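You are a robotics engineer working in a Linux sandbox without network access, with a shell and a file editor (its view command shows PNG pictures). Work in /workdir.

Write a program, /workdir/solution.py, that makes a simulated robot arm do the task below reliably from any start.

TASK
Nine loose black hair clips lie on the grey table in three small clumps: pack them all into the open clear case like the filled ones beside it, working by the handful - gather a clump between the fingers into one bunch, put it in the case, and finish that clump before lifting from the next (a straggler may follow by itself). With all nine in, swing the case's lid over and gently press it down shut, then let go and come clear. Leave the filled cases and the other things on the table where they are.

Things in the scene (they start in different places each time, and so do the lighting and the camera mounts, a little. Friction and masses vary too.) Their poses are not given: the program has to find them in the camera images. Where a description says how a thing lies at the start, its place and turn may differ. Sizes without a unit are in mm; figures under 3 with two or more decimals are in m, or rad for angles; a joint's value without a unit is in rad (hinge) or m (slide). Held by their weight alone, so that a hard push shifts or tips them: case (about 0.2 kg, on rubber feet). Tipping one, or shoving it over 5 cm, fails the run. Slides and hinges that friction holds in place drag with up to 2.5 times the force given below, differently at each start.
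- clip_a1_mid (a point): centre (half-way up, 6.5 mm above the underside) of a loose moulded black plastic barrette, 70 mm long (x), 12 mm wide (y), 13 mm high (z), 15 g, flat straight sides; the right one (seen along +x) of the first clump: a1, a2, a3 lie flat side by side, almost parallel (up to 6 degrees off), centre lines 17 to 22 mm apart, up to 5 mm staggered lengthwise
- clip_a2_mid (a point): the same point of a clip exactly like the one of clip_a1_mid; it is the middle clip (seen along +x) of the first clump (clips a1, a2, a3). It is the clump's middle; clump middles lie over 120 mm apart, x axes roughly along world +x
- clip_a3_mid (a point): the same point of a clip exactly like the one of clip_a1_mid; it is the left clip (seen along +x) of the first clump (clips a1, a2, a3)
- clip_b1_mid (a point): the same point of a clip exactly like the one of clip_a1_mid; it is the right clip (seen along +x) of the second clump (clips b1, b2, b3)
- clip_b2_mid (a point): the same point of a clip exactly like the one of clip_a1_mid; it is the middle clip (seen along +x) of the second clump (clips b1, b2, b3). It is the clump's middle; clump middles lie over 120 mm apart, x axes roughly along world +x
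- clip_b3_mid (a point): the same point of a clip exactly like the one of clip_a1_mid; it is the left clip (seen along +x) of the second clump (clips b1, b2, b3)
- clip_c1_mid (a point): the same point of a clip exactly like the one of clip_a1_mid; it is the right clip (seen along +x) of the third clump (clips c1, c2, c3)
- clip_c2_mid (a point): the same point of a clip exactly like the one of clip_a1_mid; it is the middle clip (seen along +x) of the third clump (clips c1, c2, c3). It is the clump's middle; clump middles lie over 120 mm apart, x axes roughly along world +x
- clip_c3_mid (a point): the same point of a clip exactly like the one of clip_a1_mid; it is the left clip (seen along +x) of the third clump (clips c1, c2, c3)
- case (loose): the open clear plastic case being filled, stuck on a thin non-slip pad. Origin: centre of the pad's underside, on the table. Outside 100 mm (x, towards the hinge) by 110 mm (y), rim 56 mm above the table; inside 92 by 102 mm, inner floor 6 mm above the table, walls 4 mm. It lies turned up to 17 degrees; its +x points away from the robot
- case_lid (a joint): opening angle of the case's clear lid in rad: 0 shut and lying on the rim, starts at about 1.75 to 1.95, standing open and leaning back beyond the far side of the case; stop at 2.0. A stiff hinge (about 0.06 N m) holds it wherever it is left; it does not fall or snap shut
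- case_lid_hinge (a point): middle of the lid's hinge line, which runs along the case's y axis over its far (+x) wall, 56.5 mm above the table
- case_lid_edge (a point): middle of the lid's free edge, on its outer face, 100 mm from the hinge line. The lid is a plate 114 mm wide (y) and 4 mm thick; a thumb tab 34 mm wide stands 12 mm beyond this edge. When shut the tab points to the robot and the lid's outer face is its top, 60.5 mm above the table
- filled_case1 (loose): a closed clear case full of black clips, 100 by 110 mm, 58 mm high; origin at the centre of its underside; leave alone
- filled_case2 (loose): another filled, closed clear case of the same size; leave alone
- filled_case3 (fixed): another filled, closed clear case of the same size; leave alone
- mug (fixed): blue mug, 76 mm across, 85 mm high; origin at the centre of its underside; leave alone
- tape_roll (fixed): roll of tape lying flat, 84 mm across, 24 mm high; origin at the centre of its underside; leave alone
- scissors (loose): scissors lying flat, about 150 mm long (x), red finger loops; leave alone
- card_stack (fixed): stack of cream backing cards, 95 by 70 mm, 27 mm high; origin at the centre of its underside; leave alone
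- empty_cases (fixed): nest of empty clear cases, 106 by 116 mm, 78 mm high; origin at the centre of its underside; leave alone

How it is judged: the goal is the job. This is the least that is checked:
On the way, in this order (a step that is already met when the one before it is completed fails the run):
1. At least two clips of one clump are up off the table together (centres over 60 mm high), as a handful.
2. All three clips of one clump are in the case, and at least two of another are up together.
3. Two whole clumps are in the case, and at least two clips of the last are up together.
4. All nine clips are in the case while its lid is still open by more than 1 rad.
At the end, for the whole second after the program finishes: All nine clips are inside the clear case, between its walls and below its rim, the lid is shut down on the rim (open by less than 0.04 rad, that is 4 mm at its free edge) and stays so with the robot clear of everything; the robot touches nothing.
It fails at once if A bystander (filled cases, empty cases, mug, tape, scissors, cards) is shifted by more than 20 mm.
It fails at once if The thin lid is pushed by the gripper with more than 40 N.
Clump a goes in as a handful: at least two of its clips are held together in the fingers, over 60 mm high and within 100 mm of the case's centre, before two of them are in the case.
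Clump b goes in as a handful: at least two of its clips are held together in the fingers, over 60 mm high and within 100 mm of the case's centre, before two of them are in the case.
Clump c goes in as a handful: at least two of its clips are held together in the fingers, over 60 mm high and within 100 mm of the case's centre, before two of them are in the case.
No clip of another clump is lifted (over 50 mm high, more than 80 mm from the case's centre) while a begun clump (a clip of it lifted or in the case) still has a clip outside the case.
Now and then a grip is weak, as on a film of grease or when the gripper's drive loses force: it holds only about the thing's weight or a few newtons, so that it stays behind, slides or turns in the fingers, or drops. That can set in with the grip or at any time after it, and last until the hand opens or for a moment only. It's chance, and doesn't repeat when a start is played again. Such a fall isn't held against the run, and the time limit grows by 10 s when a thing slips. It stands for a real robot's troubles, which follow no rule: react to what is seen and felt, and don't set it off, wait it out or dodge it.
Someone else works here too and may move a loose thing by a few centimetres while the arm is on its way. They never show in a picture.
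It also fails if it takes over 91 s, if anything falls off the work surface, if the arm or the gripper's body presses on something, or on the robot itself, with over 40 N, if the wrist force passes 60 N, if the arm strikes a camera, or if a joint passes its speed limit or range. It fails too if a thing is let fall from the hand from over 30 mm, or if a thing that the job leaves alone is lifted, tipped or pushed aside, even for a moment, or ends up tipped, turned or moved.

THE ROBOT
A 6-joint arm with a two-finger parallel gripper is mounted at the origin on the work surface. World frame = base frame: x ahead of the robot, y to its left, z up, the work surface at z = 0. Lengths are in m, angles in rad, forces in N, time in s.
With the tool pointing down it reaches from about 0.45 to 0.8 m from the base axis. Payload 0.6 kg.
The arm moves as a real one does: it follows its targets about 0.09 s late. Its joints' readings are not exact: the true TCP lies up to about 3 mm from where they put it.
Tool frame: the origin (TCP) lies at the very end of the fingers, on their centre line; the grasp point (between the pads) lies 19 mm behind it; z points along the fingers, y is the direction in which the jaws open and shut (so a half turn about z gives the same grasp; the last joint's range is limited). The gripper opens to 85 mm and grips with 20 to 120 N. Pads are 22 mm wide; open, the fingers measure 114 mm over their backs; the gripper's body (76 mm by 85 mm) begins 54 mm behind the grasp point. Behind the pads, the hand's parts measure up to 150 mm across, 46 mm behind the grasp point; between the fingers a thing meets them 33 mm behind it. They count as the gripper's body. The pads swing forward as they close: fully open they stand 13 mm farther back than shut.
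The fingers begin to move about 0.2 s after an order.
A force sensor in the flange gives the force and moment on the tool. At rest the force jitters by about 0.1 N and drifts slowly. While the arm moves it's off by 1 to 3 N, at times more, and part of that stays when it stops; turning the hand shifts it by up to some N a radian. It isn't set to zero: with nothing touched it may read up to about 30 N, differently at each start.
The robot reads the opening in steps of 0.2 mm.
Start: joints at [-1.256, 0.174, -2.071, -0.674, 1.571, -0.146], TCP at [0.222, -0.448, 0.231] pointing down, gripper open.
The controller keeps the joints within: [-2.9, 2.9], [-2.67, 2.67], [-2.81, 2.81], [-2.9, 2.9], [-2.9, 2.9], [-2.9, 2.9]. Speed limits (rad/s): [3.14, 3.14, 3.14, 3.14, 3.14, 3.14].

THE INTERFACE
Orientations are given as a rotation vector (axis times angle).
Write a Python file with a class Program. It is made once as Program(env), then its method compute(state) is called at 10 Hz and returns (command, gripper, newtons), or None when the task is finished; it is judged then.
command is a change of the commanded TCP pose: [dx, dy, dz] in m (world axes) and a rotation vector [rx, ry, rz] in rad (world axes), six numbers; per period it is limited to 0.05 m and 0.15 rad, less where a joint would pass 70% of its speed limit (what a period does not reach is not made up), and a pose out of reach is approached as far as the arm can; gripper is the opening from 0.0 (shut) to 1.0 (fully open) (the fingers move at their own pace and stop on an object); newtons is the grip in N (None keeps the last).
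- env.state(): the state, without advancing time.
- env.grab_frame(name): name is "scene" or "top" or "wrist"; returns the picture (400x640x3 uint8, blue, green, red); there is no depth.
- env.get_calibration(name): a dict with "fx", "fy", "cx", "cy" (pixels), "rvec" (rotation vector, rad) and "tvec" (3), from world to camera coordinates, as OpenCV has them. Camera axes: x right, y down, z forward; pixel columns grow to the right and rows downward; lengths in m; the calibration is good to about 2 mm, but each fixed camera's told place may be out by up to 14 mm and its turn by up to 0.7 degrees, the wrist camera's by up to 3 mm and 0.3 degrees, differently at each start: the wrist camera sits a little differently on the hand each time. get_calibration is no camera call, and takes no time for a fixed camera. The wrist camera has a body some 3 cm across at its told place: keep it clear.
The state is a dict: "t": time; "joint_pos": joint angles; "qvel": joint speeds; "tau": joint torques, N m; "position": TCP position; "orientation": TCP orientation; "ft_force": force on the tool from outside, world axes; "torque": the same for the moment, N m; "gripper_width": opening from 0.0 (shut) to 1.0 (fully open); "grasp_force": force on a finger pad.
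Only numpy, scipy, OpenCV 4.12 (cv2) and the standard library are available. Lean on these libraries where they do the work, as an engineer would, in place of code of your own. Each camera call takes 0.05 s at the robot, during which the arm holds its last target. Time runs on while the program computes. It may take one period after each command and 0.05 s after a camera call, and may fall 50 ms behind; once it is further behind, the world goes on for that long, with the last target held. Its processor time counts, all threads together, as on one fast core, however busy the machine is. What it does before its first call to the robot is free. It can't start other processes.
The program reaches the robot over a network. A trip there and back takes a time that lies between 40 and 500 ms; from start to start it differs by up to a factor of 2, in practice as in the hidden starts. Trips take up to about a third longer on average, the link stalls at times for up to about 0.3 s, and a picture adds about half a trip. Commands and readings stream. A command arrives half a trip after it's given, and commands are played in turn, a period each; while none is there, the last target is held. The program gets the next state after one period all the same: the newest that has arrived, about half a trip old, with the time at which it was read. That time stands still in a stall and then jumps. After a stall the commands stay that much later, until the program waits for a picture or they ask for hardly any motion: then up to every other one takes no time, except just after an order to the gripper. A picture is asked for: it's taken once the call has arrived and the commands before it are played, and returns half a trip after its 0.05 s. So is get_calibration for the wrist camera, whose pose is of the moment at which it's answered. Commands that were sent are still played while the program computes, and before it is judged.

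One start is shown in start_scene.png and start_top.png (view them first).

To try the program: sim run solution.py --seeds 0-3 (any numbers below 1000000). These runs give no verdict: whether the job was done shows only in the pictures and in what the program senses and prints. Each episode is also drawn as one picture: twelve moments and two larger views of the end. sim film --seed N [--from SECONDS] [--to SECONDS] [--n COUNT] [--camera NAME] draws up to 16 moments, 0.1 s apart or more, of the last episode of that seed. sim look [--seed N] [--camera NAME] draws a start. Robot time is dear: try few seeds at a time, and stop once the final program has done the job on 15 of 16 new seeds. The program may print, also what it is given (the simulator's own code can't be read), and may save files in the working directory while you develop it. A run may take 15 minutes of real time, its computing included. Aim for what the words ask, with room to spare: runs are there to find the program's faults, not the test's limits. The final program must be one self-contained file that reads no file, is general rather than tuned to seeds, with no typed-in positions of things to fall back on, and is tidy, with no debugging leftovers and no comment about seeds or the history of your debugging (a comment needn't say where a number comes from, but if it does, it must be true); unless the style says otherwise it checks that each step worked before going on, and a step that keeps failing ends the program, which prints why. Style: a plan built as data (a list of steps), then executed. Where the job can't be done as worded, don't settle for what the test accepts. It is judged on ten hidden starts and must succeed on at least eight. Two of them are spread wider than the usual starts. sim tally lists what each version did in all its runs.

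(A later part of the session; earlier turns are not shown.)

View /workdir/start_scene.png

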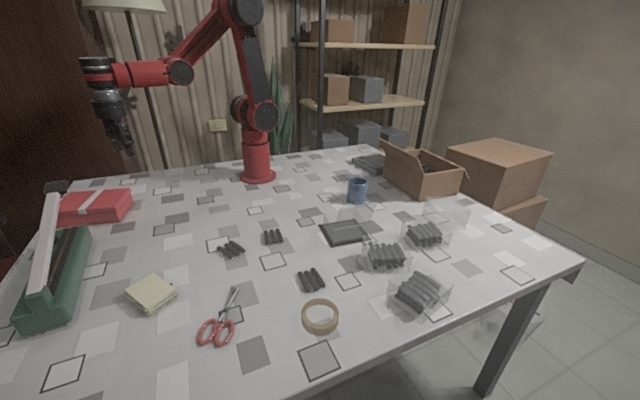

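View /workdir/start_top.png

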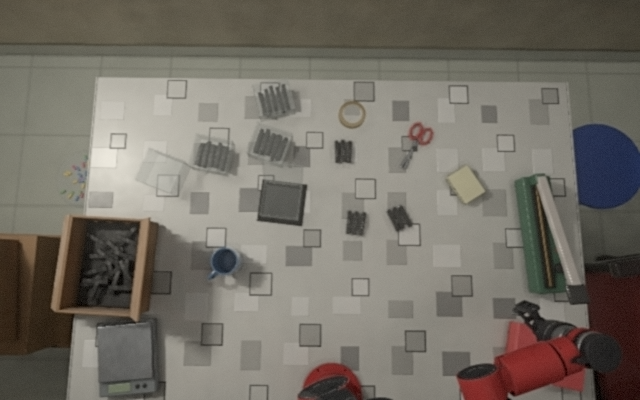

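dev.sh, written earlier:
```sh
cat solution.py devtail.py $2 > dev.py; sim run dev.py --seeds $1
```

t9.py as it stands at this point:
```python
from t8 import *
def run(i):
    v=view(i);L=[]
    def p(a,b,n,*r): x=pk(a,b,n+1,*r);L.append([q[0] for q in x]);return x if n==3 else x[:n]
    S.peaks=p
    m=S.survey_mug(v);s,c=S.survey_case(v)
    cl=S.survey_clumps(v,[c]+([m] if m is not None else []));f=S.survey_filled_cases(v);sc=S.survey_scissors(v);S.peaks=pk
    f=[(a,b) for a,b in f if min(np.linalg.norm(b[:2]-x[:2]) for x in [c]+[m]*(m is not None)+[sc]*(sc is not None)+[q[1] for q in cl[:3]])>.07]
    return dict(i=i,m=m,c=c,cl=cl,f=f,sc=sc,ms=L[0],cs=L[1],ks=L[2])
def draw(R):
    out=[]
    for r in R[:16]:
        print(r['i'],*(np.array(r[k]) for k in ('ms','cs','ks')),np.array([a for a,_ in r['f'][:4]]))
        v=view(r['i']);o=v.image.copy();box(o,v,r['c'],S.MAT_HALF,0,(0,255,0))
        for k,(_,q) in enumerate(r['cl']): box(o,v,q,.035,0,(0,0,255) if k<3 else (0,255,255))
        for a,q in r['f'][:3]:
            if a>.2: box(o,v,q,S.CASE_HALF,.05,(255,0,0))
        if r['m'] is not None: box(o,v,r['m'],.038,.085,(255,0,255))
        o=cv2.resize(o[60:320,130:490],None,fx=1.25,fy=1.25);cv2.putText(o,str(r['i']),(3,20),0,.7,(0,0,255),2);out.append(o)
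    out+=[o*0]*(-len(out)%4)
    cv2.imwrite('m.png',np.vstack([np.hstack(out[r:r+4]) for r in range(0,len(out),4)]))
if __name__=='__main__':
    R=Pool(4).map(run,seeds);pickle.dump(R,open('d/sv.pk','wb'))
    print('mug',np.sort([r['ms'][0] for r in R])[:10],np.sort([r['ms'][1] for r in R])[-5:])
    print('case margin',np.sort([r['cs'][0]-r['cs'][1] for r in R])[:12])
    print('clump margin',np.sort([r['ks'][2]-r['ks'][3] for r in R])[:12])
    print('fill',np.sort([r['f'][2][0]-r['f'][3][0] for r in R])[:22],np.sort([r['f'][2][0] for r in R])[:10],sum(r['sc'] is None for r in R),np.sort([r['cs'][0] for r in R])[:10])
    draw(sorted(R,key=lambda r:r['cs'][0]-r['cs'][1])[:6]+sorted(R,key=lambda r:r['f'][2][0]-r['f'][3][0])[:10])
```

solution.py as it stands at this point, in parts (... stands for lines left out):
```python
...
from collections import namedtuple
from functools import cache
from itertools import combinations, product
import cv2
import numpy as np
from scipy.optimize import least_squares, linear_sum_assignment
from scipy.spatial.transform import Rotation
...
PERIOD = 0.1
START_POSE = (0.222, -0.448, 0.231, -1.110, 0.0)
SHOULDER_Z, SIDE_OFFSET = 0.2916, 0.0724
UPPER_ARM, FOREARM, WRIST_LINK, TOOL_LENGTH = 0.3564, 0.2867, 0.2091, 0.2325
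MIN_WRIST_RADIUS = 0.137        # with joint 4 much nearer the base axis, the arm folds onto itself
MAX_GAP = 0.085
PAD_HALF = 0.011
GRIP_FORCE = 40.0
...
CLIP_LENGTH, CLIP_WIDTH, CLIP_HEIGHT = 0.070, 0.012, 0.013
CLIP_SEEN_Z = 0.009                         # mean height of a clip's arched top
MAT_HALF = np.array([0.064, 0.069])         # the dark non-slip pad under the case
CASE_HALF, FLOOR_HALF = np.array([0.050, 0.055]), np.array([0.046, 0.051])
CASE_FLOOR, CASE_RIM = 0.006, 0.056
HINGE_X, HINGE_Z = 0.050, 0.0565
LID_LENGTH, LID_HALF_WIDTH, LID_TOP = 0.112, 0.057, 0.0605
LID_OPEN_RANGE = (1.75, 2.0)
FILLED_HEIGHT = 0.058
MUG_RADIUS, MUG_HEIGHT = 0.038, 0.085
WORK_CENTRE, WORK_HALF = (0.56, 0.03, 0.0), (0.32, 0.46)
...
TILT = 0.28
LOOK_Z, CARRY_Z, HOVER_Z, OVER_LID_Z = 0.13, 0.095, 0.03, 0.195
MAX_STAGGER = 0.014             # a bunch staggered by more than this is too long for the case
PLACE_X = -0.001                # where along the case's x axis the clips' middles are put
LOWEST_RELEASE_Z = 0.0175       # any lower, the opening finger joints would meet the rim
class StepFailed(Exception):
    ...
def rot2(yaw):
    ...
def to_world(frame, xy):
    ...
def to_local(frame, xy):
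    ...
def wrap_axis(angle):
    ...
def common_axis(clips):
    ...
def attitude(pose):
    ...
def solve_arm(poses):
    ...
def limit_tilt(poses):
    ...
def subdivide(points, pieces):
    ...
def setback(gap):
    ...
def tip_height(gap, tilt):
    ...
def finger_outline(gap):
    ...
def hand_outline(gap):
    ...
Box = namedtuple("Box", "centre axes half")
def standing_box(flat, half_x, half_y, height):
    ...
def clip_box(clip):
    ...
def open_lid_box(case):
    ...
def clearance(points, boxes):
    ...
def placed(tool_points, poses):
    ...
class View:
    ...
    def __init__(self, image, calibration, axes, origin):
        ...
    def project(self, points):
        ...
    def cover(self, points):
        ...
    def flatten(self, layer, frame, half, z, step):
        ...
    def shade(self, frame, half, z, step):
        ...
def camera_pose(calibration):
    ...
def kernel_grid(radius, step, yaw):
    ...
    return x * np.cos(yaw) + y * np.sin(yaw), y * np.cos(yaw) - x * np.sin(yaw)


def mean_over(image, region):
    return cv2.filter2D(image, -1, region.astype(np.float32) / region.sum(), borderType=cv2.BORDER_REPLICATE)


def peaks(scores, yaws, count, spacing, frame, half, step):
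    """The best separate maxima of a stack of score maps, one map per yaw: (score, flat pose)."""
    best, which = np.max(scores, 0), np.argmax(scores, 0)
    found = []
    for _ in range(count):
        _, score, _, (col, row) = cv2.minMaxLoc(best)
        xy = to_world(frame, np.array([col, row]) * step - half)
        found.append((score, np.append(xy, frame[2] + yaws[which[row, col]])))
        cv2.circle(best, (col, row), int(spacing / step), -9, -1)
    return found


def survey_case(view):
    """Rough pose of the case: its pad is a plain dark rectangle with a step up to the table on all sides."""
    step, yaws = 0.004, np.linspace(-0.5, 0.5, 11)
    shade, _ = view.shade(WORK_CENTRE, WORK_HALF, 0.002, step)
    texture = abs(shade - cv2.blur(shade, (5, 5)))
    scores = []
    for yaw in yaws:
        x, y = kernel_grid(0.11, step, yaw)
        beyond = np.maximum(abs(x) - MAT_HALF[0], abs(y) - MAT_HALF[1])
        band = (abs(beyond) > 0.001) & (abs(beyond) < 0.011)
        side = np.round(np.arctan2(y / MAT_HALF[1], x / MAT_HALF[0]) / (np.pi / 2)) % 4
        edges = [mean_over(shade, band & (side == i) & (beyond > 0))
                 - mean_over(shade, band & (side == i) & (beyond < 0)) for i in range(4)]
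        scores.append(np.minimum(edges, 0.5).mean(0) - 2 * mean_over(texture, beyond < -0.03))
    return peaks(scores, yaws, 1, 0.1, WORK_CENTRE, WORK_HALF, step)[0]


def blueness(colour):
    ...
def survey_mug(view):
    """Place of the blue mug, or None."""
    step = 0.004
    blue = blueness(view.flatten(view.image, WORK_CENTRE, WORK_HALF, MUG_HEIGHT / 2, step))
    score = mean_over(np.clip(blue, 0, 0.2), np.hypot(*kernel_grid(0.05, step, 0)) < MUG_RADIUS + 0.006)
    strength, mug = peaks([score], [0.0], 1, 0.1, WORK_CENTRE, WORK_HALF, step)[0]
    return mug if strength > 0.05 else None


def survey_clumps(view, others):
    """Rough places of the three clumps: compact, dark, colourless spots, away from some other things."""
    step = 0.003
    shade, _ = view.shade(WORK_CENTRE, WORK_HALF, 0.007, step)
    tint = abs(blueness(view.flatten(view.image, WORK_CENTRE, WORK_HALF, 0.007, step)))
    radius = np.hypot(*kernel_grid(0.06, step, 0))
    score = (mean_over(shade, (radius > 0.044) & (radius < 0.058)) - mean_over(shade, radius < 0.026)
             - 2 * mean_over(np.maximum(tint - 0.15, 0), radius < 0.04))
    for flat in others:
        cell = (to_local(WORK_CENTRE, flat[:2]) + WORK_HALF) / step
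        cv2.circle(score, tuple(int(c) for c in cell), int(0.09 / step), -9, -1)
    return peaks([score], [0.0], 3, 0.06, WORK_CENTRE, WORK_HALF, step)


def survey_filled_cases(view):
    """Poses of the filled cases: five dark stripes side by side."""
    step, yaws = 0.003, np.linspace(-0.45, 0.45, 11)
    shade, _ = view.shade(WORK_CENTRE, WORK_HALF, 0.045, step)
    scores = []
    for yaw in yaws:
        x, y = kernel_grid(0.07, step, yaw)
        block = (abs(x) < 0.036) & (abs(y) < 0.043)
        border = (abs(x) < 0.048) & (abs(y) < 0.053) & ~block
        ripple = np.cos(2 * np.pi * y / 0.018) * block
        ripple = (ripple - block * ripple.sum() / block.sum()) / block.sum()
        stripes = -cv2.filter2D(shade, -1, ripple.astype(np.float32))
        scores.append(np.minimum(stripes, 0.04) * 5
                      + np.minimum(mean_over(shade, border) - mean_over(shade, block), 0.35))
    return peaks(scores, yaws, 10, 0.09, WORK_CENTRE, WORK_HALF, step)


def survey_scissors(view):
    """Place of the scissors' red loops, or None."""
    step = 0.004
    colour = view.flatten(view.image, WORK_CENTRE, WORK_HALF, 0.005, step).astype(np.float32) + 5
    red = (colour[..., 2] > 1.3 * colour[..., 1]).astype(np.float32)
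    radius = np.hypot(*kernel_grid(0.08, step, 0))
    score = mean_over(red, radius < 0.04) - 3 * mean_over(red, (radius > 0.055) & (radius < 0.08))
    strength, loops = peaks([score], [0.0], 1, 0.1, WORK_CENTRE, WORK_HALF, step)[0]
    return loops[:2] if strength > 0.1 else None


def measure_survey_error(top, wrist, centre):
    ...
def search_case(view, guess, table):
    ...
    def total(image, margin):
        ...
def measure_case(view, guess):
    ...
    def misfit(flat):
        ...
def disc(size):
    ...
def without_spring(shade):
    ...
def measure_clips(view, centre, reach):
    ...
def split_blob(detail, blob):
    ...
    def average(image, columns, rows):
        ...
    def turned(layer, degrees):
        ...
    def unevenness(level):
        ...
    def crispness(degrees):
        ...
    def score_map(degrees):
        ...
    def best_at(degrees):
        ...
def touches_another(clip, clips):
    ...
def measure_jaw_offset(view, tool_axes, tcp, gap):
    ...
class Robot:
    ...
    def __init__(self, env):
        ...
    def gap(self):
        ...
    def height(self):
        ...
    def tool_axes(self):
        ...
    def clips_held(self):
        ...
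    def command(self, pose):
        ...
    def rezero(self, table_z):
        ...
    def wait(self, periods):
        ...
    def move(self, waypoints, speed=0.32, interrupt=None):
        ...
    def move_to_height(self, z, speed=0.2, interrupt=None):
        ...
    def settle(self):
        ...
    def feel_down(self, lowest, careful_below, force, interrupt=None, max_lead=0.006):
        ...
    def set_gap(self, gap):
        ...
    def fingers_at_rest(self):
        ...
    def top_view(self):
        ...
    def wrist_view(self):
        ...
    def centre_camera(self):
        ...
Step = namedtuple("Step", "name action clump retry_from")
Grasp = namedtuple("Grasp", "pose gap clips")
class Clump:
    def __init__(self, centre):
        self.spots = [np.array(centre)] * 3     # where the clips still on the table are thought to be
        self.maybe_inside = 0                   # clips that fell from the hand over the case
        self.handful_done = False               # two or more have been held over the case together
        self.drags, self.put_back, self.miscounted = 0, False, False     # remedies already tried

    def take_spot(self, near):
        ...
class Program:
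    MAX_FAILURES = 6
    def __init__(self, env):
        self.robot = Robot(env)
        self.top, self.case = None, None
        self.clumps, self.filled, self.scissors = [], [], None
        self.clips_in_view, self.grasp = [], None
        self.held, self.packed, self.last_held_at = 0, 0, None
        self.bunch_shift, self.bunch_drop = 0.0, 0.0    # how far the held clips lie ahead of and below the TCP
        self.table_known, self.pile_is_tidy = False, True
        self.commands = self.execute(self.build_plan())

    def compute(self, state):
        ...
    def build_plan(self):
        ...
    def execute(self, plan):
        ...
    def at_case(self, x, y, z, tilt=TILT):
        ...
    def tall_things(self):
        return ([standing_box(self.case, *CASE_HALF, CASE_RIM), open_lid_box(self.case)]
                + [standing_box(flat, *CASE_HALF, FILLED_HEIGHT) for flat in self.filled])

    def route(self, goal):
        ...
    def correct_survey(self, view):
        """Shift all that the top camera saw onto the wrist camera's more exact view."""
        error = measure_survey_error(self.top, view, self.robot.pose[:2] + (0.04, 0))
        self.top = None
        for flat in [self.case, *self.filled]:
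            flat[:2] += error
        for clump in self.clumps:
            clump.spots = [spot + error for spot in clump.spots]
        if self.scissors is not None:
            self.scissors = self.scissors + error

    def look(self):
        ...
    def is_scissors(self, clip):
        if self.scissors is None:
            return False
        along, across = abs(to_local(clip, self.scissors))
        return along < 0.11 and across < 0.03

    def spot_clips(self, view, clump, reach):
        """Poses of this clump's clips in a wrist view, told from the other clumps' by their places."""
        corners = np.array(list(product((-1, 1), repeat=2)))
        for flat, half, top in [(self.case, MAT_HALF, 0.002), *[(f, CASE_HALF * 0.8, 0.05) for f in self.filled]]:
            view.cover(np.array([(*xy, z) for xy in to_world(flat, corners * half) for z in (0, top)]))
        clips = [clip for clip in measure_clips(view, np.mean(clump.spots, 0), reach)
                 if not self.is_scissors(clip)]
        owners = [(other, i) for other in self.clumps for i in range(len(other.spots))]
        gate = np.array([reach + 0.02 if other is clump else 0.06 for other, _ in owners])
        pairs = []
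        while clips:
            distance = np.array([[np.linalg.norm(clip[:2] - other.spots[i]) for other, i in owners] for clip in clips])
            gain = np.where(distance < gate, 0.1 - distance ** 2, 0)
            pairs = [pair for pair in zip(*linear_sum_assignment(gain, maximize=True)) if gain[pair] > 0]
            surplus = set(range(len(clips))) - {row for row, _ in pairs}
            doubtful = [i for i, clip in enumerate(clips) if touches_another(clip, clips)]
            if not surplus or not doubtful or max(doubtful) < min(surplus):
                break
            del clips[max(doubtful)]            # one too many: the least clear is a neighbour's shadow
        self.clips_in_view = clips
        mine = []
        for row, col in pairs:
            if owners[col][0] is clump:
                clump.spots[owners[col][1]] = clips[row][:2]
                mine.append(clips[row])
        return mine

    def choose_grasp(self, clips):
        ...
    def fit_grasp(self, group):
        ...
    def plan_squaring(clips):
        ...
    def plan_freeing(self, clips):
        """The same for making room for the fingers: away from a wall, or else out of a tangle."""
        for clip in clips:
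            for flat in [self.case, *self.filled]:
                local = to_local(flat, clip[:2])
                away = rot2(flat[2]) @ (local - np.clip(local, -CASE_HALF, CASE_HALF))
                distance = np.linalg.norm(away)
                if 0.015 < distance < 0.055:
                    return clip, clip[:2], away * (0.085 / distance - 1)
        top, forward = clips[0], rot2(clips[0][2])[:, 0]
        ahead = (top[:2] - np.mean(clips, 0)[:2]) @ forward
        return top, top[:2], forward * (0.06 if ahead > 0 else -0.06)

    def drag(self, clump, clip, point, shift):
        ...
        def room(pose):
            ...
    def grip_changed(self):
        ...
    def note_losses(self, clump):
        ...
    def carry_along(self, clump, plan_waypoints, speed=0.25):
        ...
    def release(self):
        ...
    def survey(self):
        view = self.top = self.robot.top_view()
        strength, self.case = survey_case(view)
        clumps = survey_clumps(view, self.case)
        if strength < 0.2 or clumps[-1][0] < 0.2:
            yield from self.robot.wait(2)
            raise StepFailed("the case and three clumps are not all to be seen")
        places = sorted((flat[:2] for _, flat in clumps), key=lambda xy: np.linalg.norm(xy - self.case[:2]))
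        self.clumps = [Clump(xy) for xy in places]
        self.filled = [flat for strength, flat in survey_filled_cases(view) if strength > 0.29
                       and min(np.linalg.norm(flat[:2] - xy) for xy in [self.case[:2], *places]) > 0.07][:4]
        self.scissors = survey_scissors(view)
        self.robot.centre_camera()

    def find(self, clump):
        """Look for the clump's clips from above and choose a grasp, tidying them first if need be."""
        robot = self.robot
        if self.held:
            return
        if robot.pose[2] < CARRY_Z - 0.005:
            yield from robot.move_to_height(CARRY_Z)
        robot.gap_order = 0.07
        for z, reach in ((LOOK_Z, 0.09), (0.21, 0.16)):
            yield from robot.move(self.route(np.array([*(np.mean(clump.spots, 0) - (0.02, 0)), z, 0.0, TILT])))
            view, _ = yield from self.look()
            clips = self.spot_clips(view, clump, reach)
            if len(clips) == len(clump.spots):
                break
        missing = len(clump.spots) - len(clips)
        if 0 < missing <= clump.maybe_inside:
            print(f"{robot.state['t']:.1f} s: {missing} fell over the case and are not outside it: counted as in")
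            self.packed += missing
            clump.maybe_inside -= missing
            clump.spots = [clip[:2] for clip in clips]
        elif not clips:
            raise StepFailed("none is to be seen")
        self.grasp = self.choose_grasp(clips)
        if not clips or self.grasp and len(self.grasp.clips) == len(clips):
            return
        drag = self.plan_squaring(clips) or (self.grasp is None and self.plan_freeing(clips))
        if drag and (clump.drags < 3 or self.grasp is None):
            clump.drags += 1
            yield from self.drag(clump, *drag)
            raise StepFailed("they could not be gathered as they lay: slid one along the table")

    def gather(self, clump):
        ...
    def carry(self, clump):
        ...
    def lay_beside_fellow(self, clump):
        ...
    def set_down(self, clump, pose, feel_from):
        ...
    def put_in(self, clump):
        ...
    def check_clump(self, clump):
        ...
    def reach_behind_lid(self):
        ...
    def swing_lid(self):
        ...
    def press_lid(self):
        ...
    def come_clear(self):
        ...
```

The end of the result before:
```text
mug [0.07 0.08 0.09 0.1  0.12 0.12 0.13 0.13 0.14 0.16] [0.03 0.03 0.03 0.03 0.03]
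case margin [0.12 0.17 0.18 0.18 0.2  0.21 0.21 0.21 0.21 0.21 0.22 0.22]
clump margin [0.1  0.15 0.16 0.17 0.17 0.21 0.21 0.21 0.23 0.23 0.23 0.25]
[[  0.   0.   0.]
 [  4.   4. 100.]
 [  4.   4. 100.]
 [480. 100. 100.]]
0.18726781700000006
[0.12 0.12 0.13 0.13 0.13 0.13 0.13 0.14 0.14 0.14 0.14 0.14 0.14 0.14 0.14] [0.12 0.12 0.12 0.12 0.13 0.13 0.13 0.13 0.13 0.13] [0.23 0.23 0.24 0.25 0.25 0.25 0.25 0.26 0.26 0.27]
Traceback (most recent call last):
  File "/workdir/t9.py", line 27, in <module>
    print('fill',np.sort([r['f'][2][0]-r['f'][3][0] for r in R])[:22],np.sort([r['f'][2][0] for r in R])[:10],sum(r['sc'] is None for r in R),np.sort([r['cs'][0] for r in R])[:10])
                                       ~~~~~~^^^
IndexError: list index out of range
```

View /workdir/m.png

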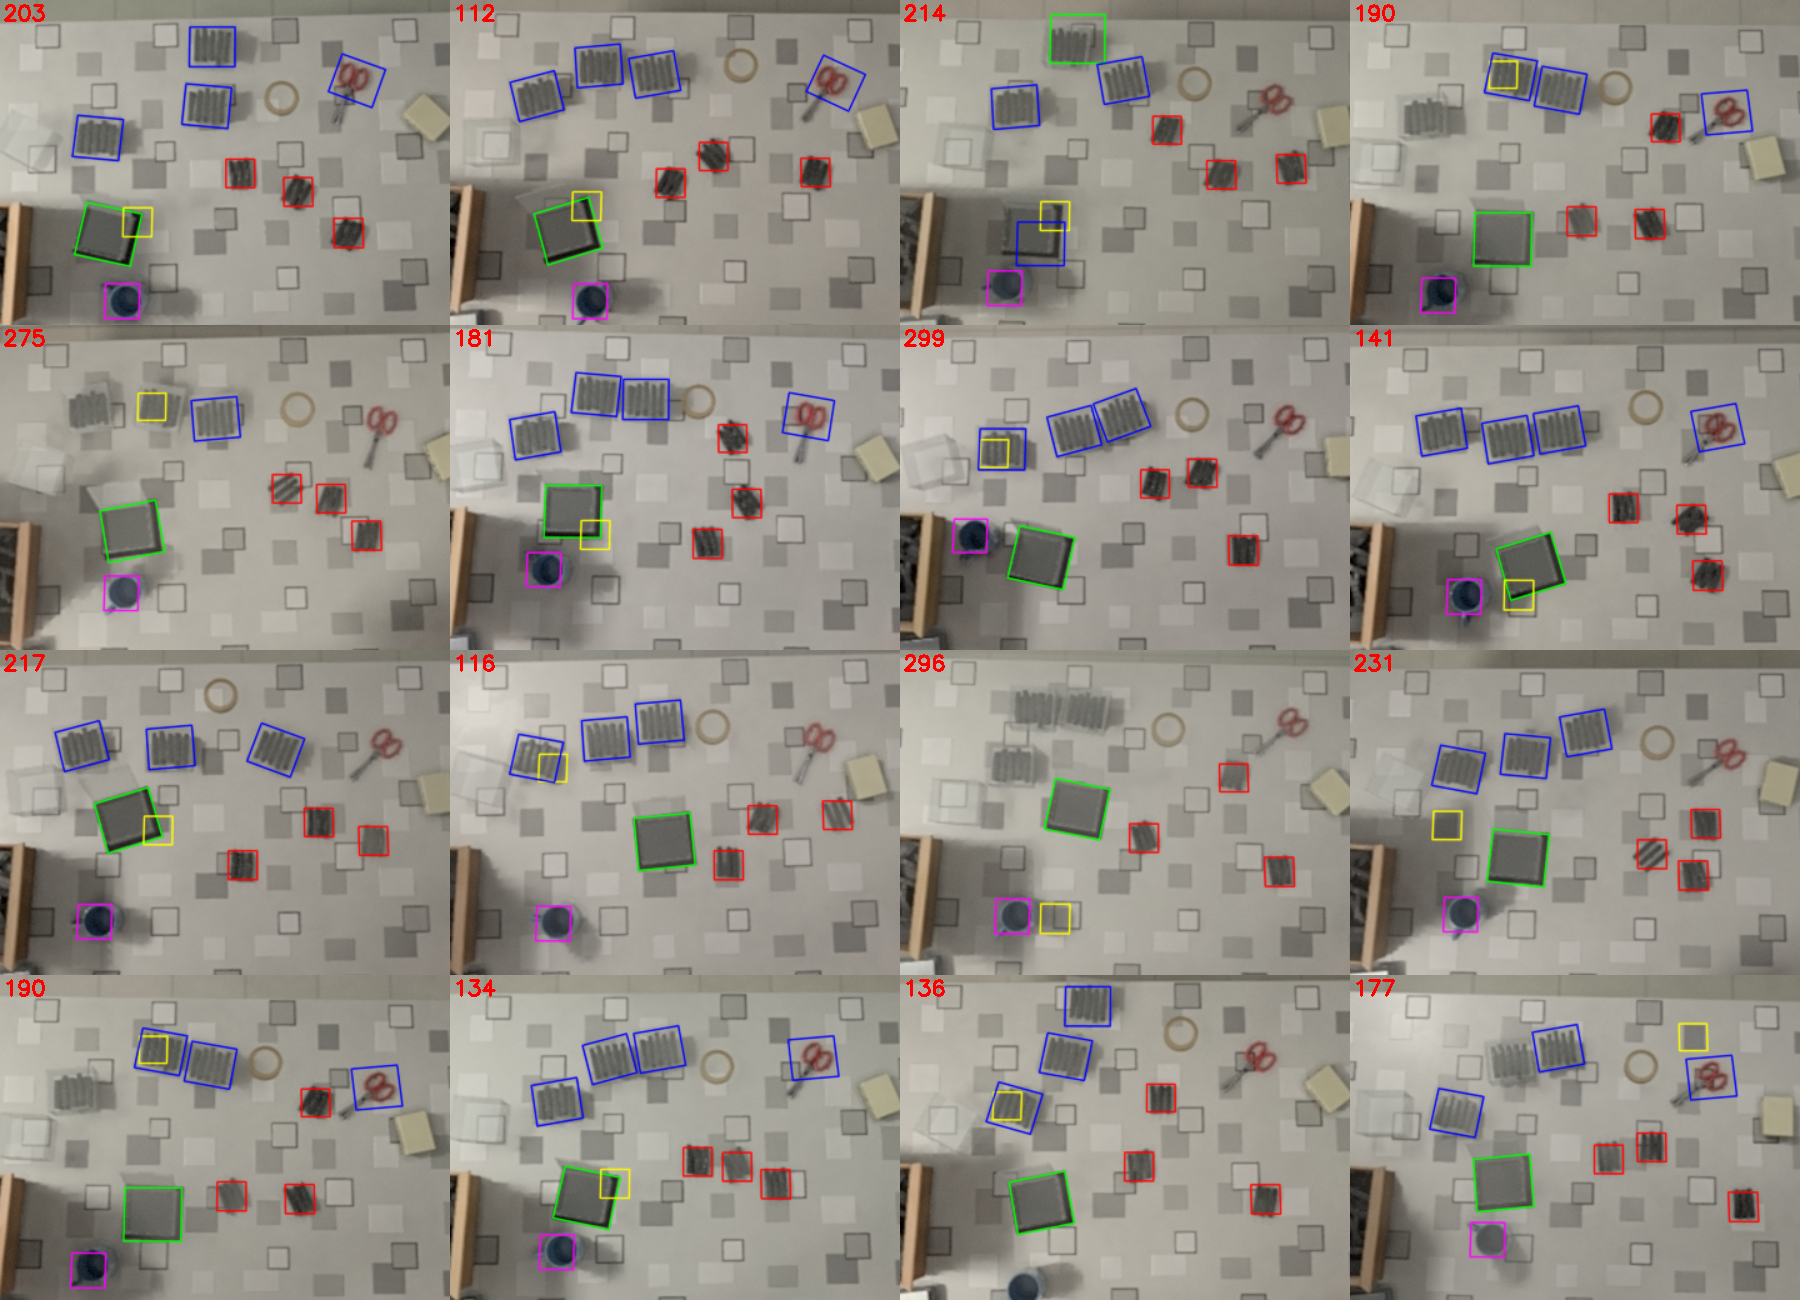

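```bash
cd /workdir && python3 - <<'E'
s=open('solution.py').read()
def rep(a,b):
    global s
    assert s.count(a)==1,a
    s=s.replace(a,b)
rep(s[s.index("def peaks("):s.index("def survey_case(")],'''def peaks(scores, yaws, step, count=1, spacing=0.09, taken=()):
    """The best separate maxima of score maps of the table, one map per yaw: (score, flat pose).

    The surroundings of the places that are taken by other things are left out.
    """
    best, which = np.max(scores, 0), np.argmax(scores, 0)
    for place in taken:
        cell = (to_local(WORK_CENTRE, place[:2]) + WORK_HALF) / step
        cv2.circle(best, tuple(int(c) for c in cell), int(0.09 / step), -9, -1)
    found = []
    for _ in range(count):
        _, score, _, (col, row) = cv2.minMaxLoc(best)
        xy = to_world(WORK_CENTRE, np.array([col, row]) * step - WORK_HALF)
        found.append((score, np.append(xy, yaws[which[row, col]])))
        cv2.circle(best, (col, row), int(spacing / step), -9, -1)
    return found


''')
rep("peaks(scores, yaws, 1, 0.1, WORK_CENTRE, WORK_HALF, step)[0]","peaks(scores, yaws, step)[0]")
rep('''    strength, mug = peaks([score], [0.0], 1, 0.1, WORK_CENTRE, WORK_HALF, step)[0]
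    return mug if strength > 0.05 else None''','''    return [mug for strength, mug in peaks([score], [0.0], step) if strength > 0.05]''')
rep('"""Place of the blue mug, or None."""','"""Place of the blue mug, in a list that is empty if it is not to be seen."""')
rep("def survey_clumps(view, others):","def survey_clumps(view, taken):")
rep("colourless spots, away from some other things.","colourless spots.")
rep('''    for flat in others:
        cell = (to_local(WORK_CENTRE, flat[:2]) + WORK_HALF) / step
        cv2.circle(score, tuple(int(c) for c in cell), int(0.09 / step), -9, -1)
    return peaks([score], [0.0], 3, 0.06, WORK_CENTRE, WORK_HALF, step)''','''    return peaks([score], [0.0], step, 3, 0.06, taken)''')
rep("def survey_filled_cases(view):","def survey_filled_cases(view, taken):")
rep("    return peaks(scores, yaws, 10, 0.09, WORK_CENTRE, WORK_HALF, step)","    return [flat for strength, flat in peaks(scores, yaws, step, 3, taken=taken) if strength > 0.2]")
rep('''    strength, loops = peaks([score], [0.0], 1, 0.1, WORK_CENTRE, WORK_HALF, step)[0]
    return loops[:2] if strength > 0.1 else None''','''    return [loops for strength, loops in peaks([score], [0.0], step) if strength > 0.1]''')
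rep('''"""Place of the scissors' red loops, or None."""''','''"""Place of the scissors' red loops, in a list that is empty if they are not to be seen."""''')
rep("self.clumps, self.filled, self.scissors = [], [], None","self.clumps, self.filled, self.mugs, self.scissors = [], [], [], []")
rep('''                + [standing_box(flat, *CASE_HALF, FILLED_HEIGHT) for flat in self.filled])''','''                + [standing_box(flat, *CASE_HALF, FILLED_HEIGHT) for flat in self.filled]
                + [standing_box(flat, MUG_RADIUS, MUG_RADIUS, MUG_HEIGHT) for flat in self.mugs])''')
rep("for flat in [self.case, *self.filled]:\n            flat[:2] += error","for flat in [self.case, *self.filled, *self.mugs, *self.scissors]:\n            flat[:2] += error")
rep('''        if self.scissors is not None:
            self.scissors = self.scissors + error
''','')
rep('''        if self.scissors is None:
            return False
        along, across = abs(to_local(clip, self.scissors))
        return along < 0.11 and across < 0.03
''','''        """Whether what looks like a clip points at the scissors' loops from near by, as their blades do."""
        return any((abs(to_local(clip, loops[:2])) < (0.11, 0.03)).all() for loops in self.scissors)
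''')
rep('''        for flat, half, top in [(self.case, MAT_HALF, 0.002), *[(f, CASE_HALF * 0.8, 0.05) for f in self.filled]]:
''','''        for flat, half, top in [(self.case, MAT_HALF, 0.002),
                                *[(flat, CASE_HALF * 0.8, 0.05) for flat in self.filled],
                                *[(flat, MUG_RADIUS, MUG_HEIGHT) for flat in self.mugs]]:
''')
rep("        clumps = survey_clumps(view, self.case)\n        if strength < 0.2 or","        self.mugs, self.scissors = survey_mug(view), survey_scissors(view)\n        clumps = survey_clumps(view, [self.case, *self.mugs])\n        if strength < 0.12 or")
rep(s[s.index("        self.filled = [flat for strength"):s.index("        self.robot.centre_camera()")],"        self.filled = survey_filled_cases(view, [self.case, *self.mugs, *self.scissors, *places])\n")
open('solution.py','w').write(s)
t=open('t9.py').read()
t=t[:t.index('def run')]+'''def run(i):
    v=view(i);L=[]
    def p(a,b,st,n=1,*r,**k): x=pk(a,b,st,n+1,*r,**k);L.append([q[0] for q in x]);return x[:n]
    S.peaks=p
    m=S.survey_mug(v);s,c=S.survey_case(v);sc=S.survey_scissors(v)
    cl=S.survey_clumps(v,[c]+m);f=S.survey_filled_cases(v,[c,*m,*sc,*[q[1] for q in cl]]);S.peaks=pk
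    return dict(i=i,m=m[0],c=c,cl=cl,f=[(1,x) for x in f],sc=sc,ms=L[0],cs=L[1],ks=L[3],fs=L[4])
'''+t[t.index('def draw'):t.index("    print('fill'")].replace("np.array([a for a,_ in r['f'][:4]])","np.array(r['fs'])").replace("r['f'][:4]","r['f']")+'''    print(np.sort([r['fs'][2]-r['fs'][3] for r in R])[:25],sum(not r['sc'] for r in R),np.sort([r['cs'][0] for r in R])[:8])
    draw(sorted(R,key=lambda r:r['cs'][0]-r['cs'][1])[:4]+sorted(R,key=lambda r:r['fs'][2]-r['fs'][3])[:8]+sorted(R,key=lambda r:np.linalg.norm(r['m'][:2]-r['c'][:2]))[:4])
'''
open('t9.py','w').write(t)
E
python3 t9.py
```

View /workdir/m.png

```text
mug [0.07 0.08 0.09 0.1  0.12 0.12 0.13 0.13 0.14 0.16] [0.03 0.03 0.03 0.03 0.03]
case margin [0.12 0.17 0.18 0.18 0.2  0.21 0.21 0.21 0.21 0.21 0.22 0.22]
clump margin [0.1  0.15 0.16 0.17 0.17 0.21 0.21 0.21 0.23 0.23 0.23 0.25]
[0.   0.   0.   0.   0.01 0.01 0.01 0.01 0.01 0.01 0.01 0.01 0.01 0.02 0.02 0.02 0.02 0.02 0.03 0.03 0.03 0.03 0.04 0.04 0.04] 0 [0.31 0.32 0.35 0.35 0.36 0.36 0.37 0.37]
275 [0.18 0.03] [0.32 0.2 ] [0.68 0.66 0.51 0.27] [0.38 0.29 0.27 0.21]
208 [0.19 0.03] [0.39 0.22] [0.91 0.91 0.85 0.34] [0.46 0.4  0.38 0.29]
214 [0.18 0.02] [0.31 0.13] [0.74 0.68 0.65 0.29] [0.44 0.32 0.32 0.23]
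112 [0.19 0.03] [0.35 0.17] [1.02 0.98 0.89 0.34] [0.47 0.39 0.38 0.29]
111 [0.19 0.03] [0.42 0.13] [0.85 0.83 0.82 0.32] [0.45 0.44 0.37 0.37]
160 [0.17 0.03] [0.42 0.13] [0.74 0.73 0.71 0.31] [0.42 0.35 0.34 0.34]
290 [0.18 0.02] [0.44 0.13] [0.79 0.78 0.77 0.34] [0.43 0.32 0.28 0.27]
197 [0.17 0.02] [0.41 0.13] [0.63 0.59 0.59 0.31] [0.4  0.38 0.28 0.28]
44 [0.19 0.03] [0.48 0.16] [0.93 0.87 0.85 0.35] [0.48 0.42 0.32 0.31]
279 [0.18 0.03] [0.43 0.16] [0.92 0.86 0.84 0.44] [0.45 0.42 0.42 0.41]
180 [0.19 0.03] [0.46 0.12] [0.9  0.83 0.82 0.31] [0.45 0.43 0.35 0.34]
296 [0.18 0.02] [0.39 0.09] [0.65 0.63 0.41 0.25] [0.26 0.25 0.23 0.22]
186 [0.17 0.02] [0.44 0.1 ] [0.79 0.71 0.67 0.28] [0.41 0.34 0.26 0.22]
124 [0.18 0.02] [0.45 0.16] [0.94 0.92 0.89 0.33] [0.47 0.44 0.44 0.29]
149 [0.18 0.03] [0.47 0.13] [0.89 0.88 0.67 0.32] [0.46 0.43 0.41 0.29]
265 [0.1  0.02] [0.39 0.15] [0.97 0.94 0.81 0.33] [0.5  0.5  0.41 0.25]
```

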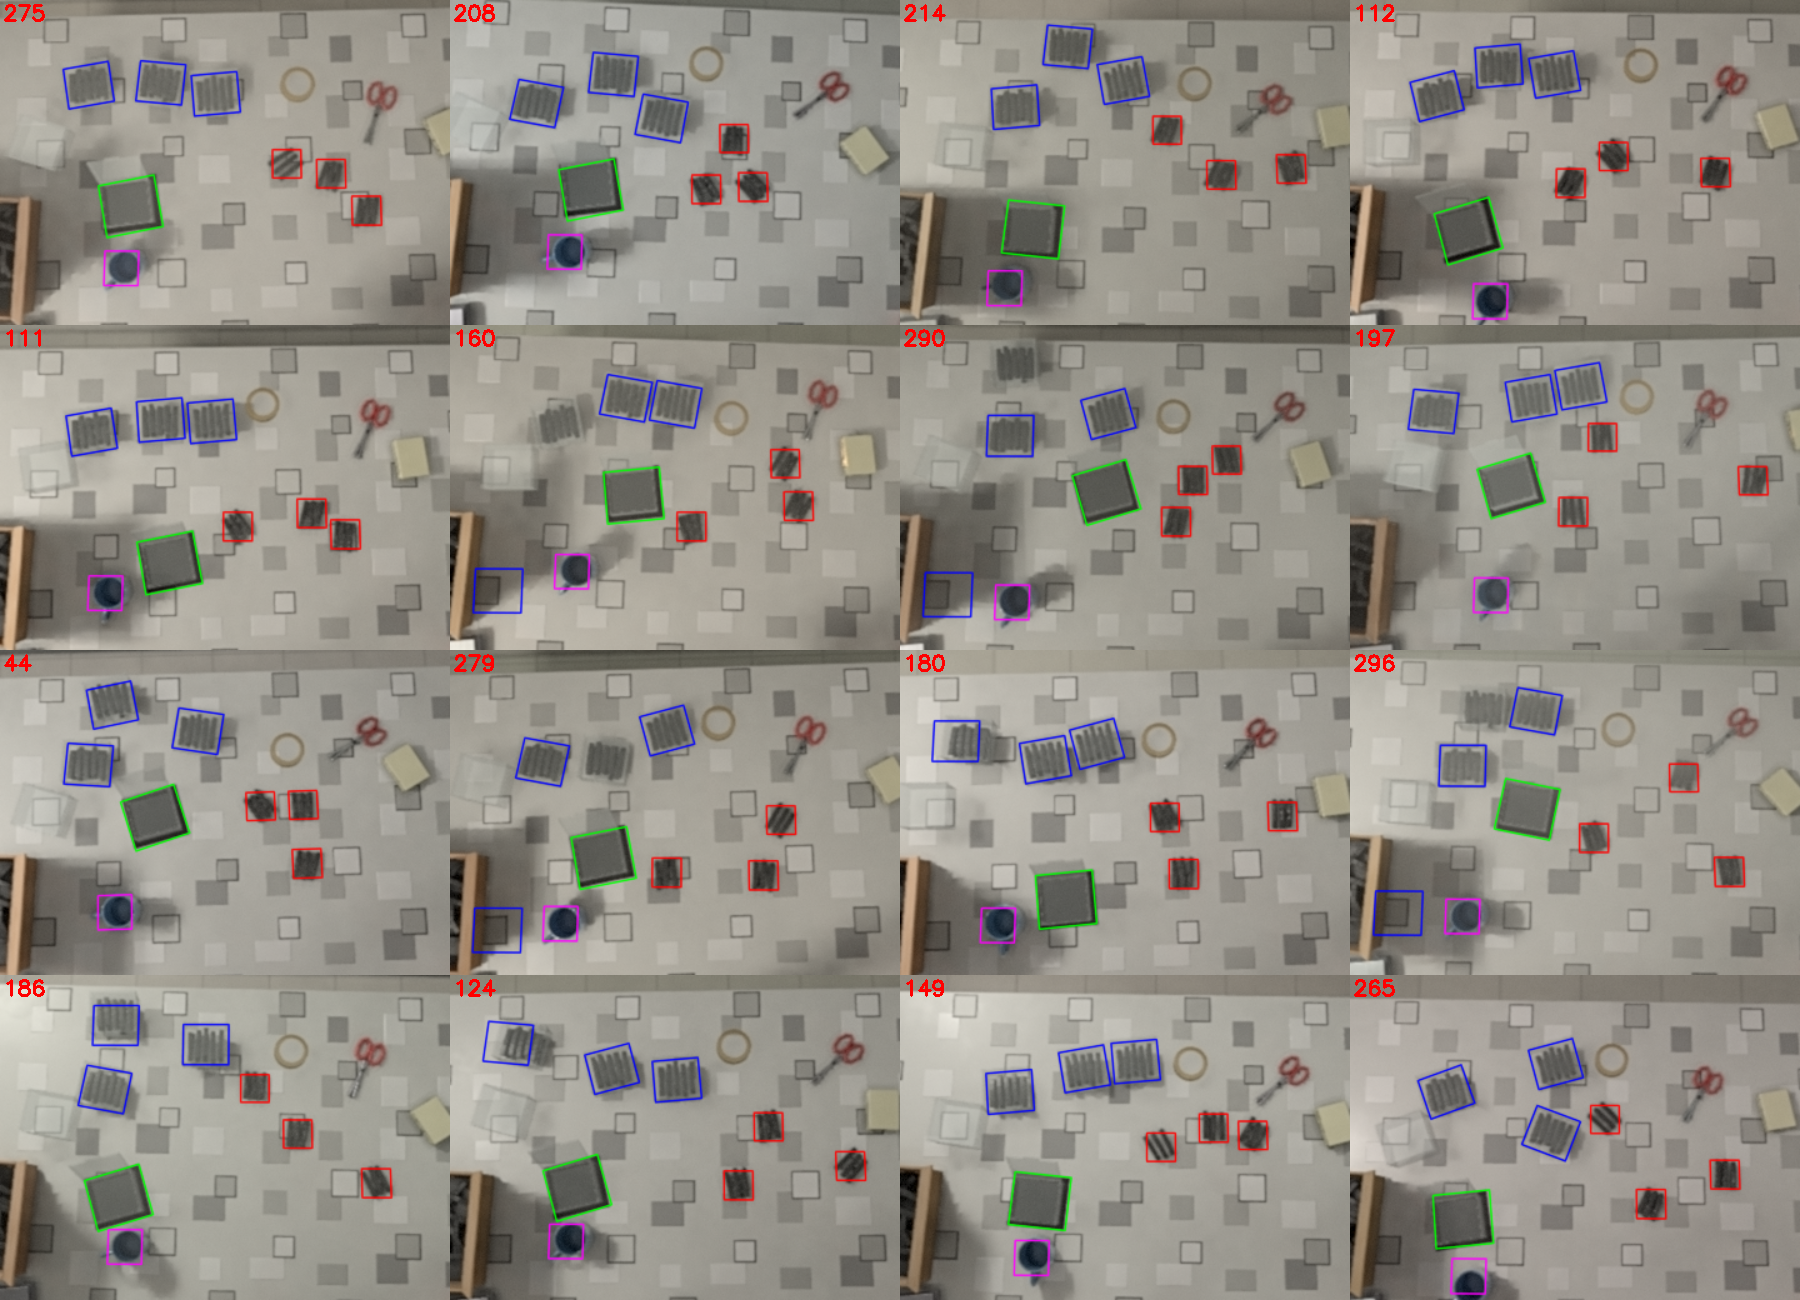

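```bash
cd /workdir && python3 - <<'E'
s=open('solution.py').read()
def rep(a,b):
    global s
    assert s.count(a)==1,a
    s=s.replace(a,b)
rep("peaks(scores, yaws, step, 3, taken=taken) if strength > 0.2]","peaks(scores, yaws, step, 4, taken=taken) if strength > 0.25]")
rep('"""Poses of the filled cases: five dark stripes side by side."""','"""Poses of the filled cases, five dark stripes side by side; one spare, in case a shadow outranks one."""')
rep("        self.maybe_inside = 0    ","        self.confirmed = False                  # the wrist camera has seen that it is a clump of clips\n        self.maybe_inside = 0    ")
rep("        missing = len(clump.spots) - len(clips)\n","""        clump.confirmed |= len(clips) > 1
        if not clump.confirmed:
            raise StepFailed("what the top camera saw does not look like clips from close by")
        missing = len(clump.spots) - len(clips)
""")
open('solution.py','w').write(s)
E
python3 - <<'E'
import os;os.chdir('/workdir')
from t9 import *
R=Pool(4).map(run,seeds)
print([(r['i'],round(min(np.linalg.norm(r['f'][3][1][:2]-q[1][:2]) for q in r['cl']),3),r['f'][3][1][:2]) for r in R if len(r['f'])==4 and min(np.linalg.norm(r['f'][3][1][:2]-q[1][:2]) for q in r['cl'])<.17])
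E
bash dev.sh 1001,214,186,296
```

```text
[(24, np.float64(0.156), array([0.43, 0.07])), (28, np.float64(0.141), array([0.39, 0.11])), (111, np.float64(0.124), array([0.37, 0.13])), (112, np.float64(0.17), array([0.45, 0.25])), (114, np.float64(0.121), array([0.43, 0.17])), (119, np.float64(0.115), array([0.43, 0.07])), (129, np.float64(0.14), array([0.41, 0.04])), (132, np.float64(0.139), array([0.37, 0.09])), (143, np.float64(0.136), array([0.43, 0.07])), (163, np.float64(0.142), array([0.4 , 0.11])), (210, np.float64(0.093), array([0.56, 0.11])), (215, np.float64(0.168), array([0.41, 0.1 ])), (216, np.float64(0.166), array([0.36, 0.18])), (225, np.float64(0.1), array([0.5 , 0.18])), (238, np.float64(0.13), array([0.39, 0.21])), (241, np.float64(0.132), array([0.44, 0.08])), (244, np.float64(0.134), array([0.44, 0.11])), (269, np.float64(0.116), array([0.37, 0.15])), (270, np.float64(0.12), array([0.5 , 0.11])), (285, np.float64(0.155), array([0.39, 0.12])), (292, np.float64(0.157), array([0.44, 0.09])), (295, np.float64(0.166), array([0.44, 0.09]))]
seed 1001: ran (59.83 s, 1.77 s of it while the program computed)
  peaks (forces smoothed over 0.04 s; joint_speed as a share of its limit): {'wrist_N': 17.96, 'joint_speed': 0.45}; upsets: ['case was moved 31 mm at 3.8 s']
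  printed:
    tag 1692
    survey err [-0.004  0.01   0.   ] cam [ 0.0844  0.0047 -0.1416]
    [2.9-9.3] gather a handful gap=34.3 case=[ 0.4474  0.0969 -0.1766] grasp=[ 0.4346 -0.082  -0.0056 -0.797   0.28  ] 0.064 n=3
    [12.9-16.6] put it in gap=40.3 case=[ 0.4659  0.125  -0.1764]
    [19.3-24.7] gather a handful gap=34.5 case=[ 0.4659  0.125  -0.1764] grasp=[ 0.6146 -0.1903 -0.0054 -0.1164  0.28  ] 0.063 n=3
    [28.9-33.2] put it in gap=40.5 case=[ 0.4659  0.1256 -0.1761]
    [35.5-40.8] gather a handful gap=34.5 case=[ 0.4659  0.1256 -0.1761] grasp=[ 0.3991 -0.2936 -0.0057  0.2211  0.28  ] 0.065 n=3
    [44.9-48.3] put it in gap=40.5 case=[ 0.4659  0.1252 -0.1744]
    [48.3-51.7] get behind the lid gap=0.0 case=[ 0.4651  0.1251 -0.1744]
       feel [0.053 0.062 5.   ] 0.059 table 0.0001
    58.4 s: 9 clips packed and the lid shut.
seed 214: ran (61.82 s, 1.66 s of it while the program computed)
  peaks (forces smoothed over 0.04 s; joint_speed as a share of its limit): {'wrist_N': 15.91, 'joint_speed': 0.4}; upsets: ['case was moved 24 mm at 10.9 s']
  printed:
    tag 5949
    survey err [0.004 0.008 0.   ] cam [ 0.0844  0.006  -0.1415]
    [3.4-9.1] gather a handful gap=34.5 case=[0.408 0.306 0.   ] grasp=[ 0.6589 -0.0139 -0.0055 -0.3665  0.28  ] 0.064 n=3
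    [13.9-17.8] put it in gap=40.5 case=[ 0.4241  0.2862 -0.0441]
    [20.1-26.2] gather a handful gap=34.5 case=[ 0.4241  0.2862 -0.0441] grasp=[ 0.5495 -0.1466 -0.0063 -0.4538  0.28  ] 0.067 n=3
    [30.7-34.4] put it in gap=40.5 case=[ 0.4241  0.2863 -0.0477]
    [37.2-42.4] gather a handful gap=34.5 case=[ 0.4241  0.2863 -0.0477] grasp=[ 0.5699 -0.3164 -0.0062  0.3142  0.28  ] 0.066 n=3
    [47.9-51.0] put it in gap=40.5 case=[ 0.4243  0.2866 -0.0462]
    [51.0-54.1] get behind the lid gap=0.0 case=[ 0.4235  0.2869 -0.0466]
       feel [0.053 0.062 5.   ] 0.0591 table -0.0002
    60.4 s: 9 clips packed and the lid shut.
seed 186: ran (61.15 s, 1.62 s of it while the program computed)
  peaks (forces smoothed over 0.04 s; joint_speed as a share of its limit): {'wrist_N': 14.63, 'joint_speed': 0.44}; upsets: ['case was moved 32 mm at 10.8 s']
  printed:
    tag 3481
    survey err [-0.006  0.002  0.   ] cam [ 0.0844  0.0052 -0.1416]
    [3.5-8.9] gather a handful gap=34.5 case=[0.406 0.32  0.3  ] grasp=[ 0.6928 -0.0073 -0.0063 -0.0756  0.28  ] 0.067 n=3
    [13.3-17.8] put it in gap=40.5 case=[0.3948 0.3488 0.2884]
    [20.1-25.6] gather a handful gap=34.5 case=[0.3948 0.3488 0.2884] grasp=[ 0.5757 -0.1135 -0.006  -0.1513  0.28  ] 0.066 n=3
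    [30.0-33.6] put it in gap=40.5 case=[0.3946 0.3489 0.2867]
    [36.5-41.9] gather a handful gap=34.3 case=[0.3946 0.3489 0.2867] grasp=[ 0.4603 -0.3062 -0.0053  0.448   0.28  ] 0.063 n=3
    [46.8-50.2] put it in gap=40.3 case=[0.3949 0.3488 0.2872]
    [50.2-53.2] get behind the lid gap=0.0 case=[0.3943 0.3487 0.2857]
       feel [0.053 0.062 5.   ] 0.059 table -0.0
    59.7 s: 9 clips packed and the lid shut.
seed 296: ran (58.02 s, 1.73 s of it while the program computed)
  peaks (forces smoothed over 0.04 s; joint_speed as a share of its limit): {'wrist_N': 17.54, 'joint_speed': 0.38}; upsets: ['case was moved 16 mm at 2.8 s']
  printed:
    tag 4950
    survey err [-0.012 -0.012  0.   ] cam [ 0.0844  0.0054 -0.1416]
    [3.3-9.0] gather a handful gap=34.5 case=[ 0.5659  0.1741 -0.1524] grasp=[ 0.4985  0.0302 -0.0054  0.3374  0.28  ] 0.063 n=3
    [12.3-16.0] put it in gap=40.5 case=[ 0.5677  0.1756 -0.1541]
    [18.2-23.5] gather a handful gap=34.5 case=[ 0.5677  0.1756 -0.1541] grasp=[ 0.6575 -0.1916 -0.0062 -0.2734  0.28  ] 0.066 n=3
    [27.6-31.6] put it in gap=40.5 case=[ 0.568   0.1756 -0.1545]
    [34.0-39.1] gather a handful gap=34.3 case=[ 0.568   0.1756 -0.1545] grasp=[ 0.4223 -0.3031 -0.0056  0.1338  0.28  ] 0.064 n=3
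    [43.3-46.4] put it in gap=40.3 case=[ 0.5678  0.1757 -0.1586]
    [46.4-49.6] get behind the lid gap=0.0 case=[ 0.5669  0.1754 -0.1534]
       feel [0.053 0.062 5.   ] 0.0588 table -0.0
    56.6 s: 9 clips packed and the lid shut.
seed 186 drawn, picture: /workdir/pics/film_57_186.png
seed 214 drawn, picture: /workdir/pics/film_57_214.png
seed 296 drawn, picture: /workdir/pics/film_57_296.png
seed 1001 drawn, picture: /workdir/pics/film_57_1001.png
4 run
```

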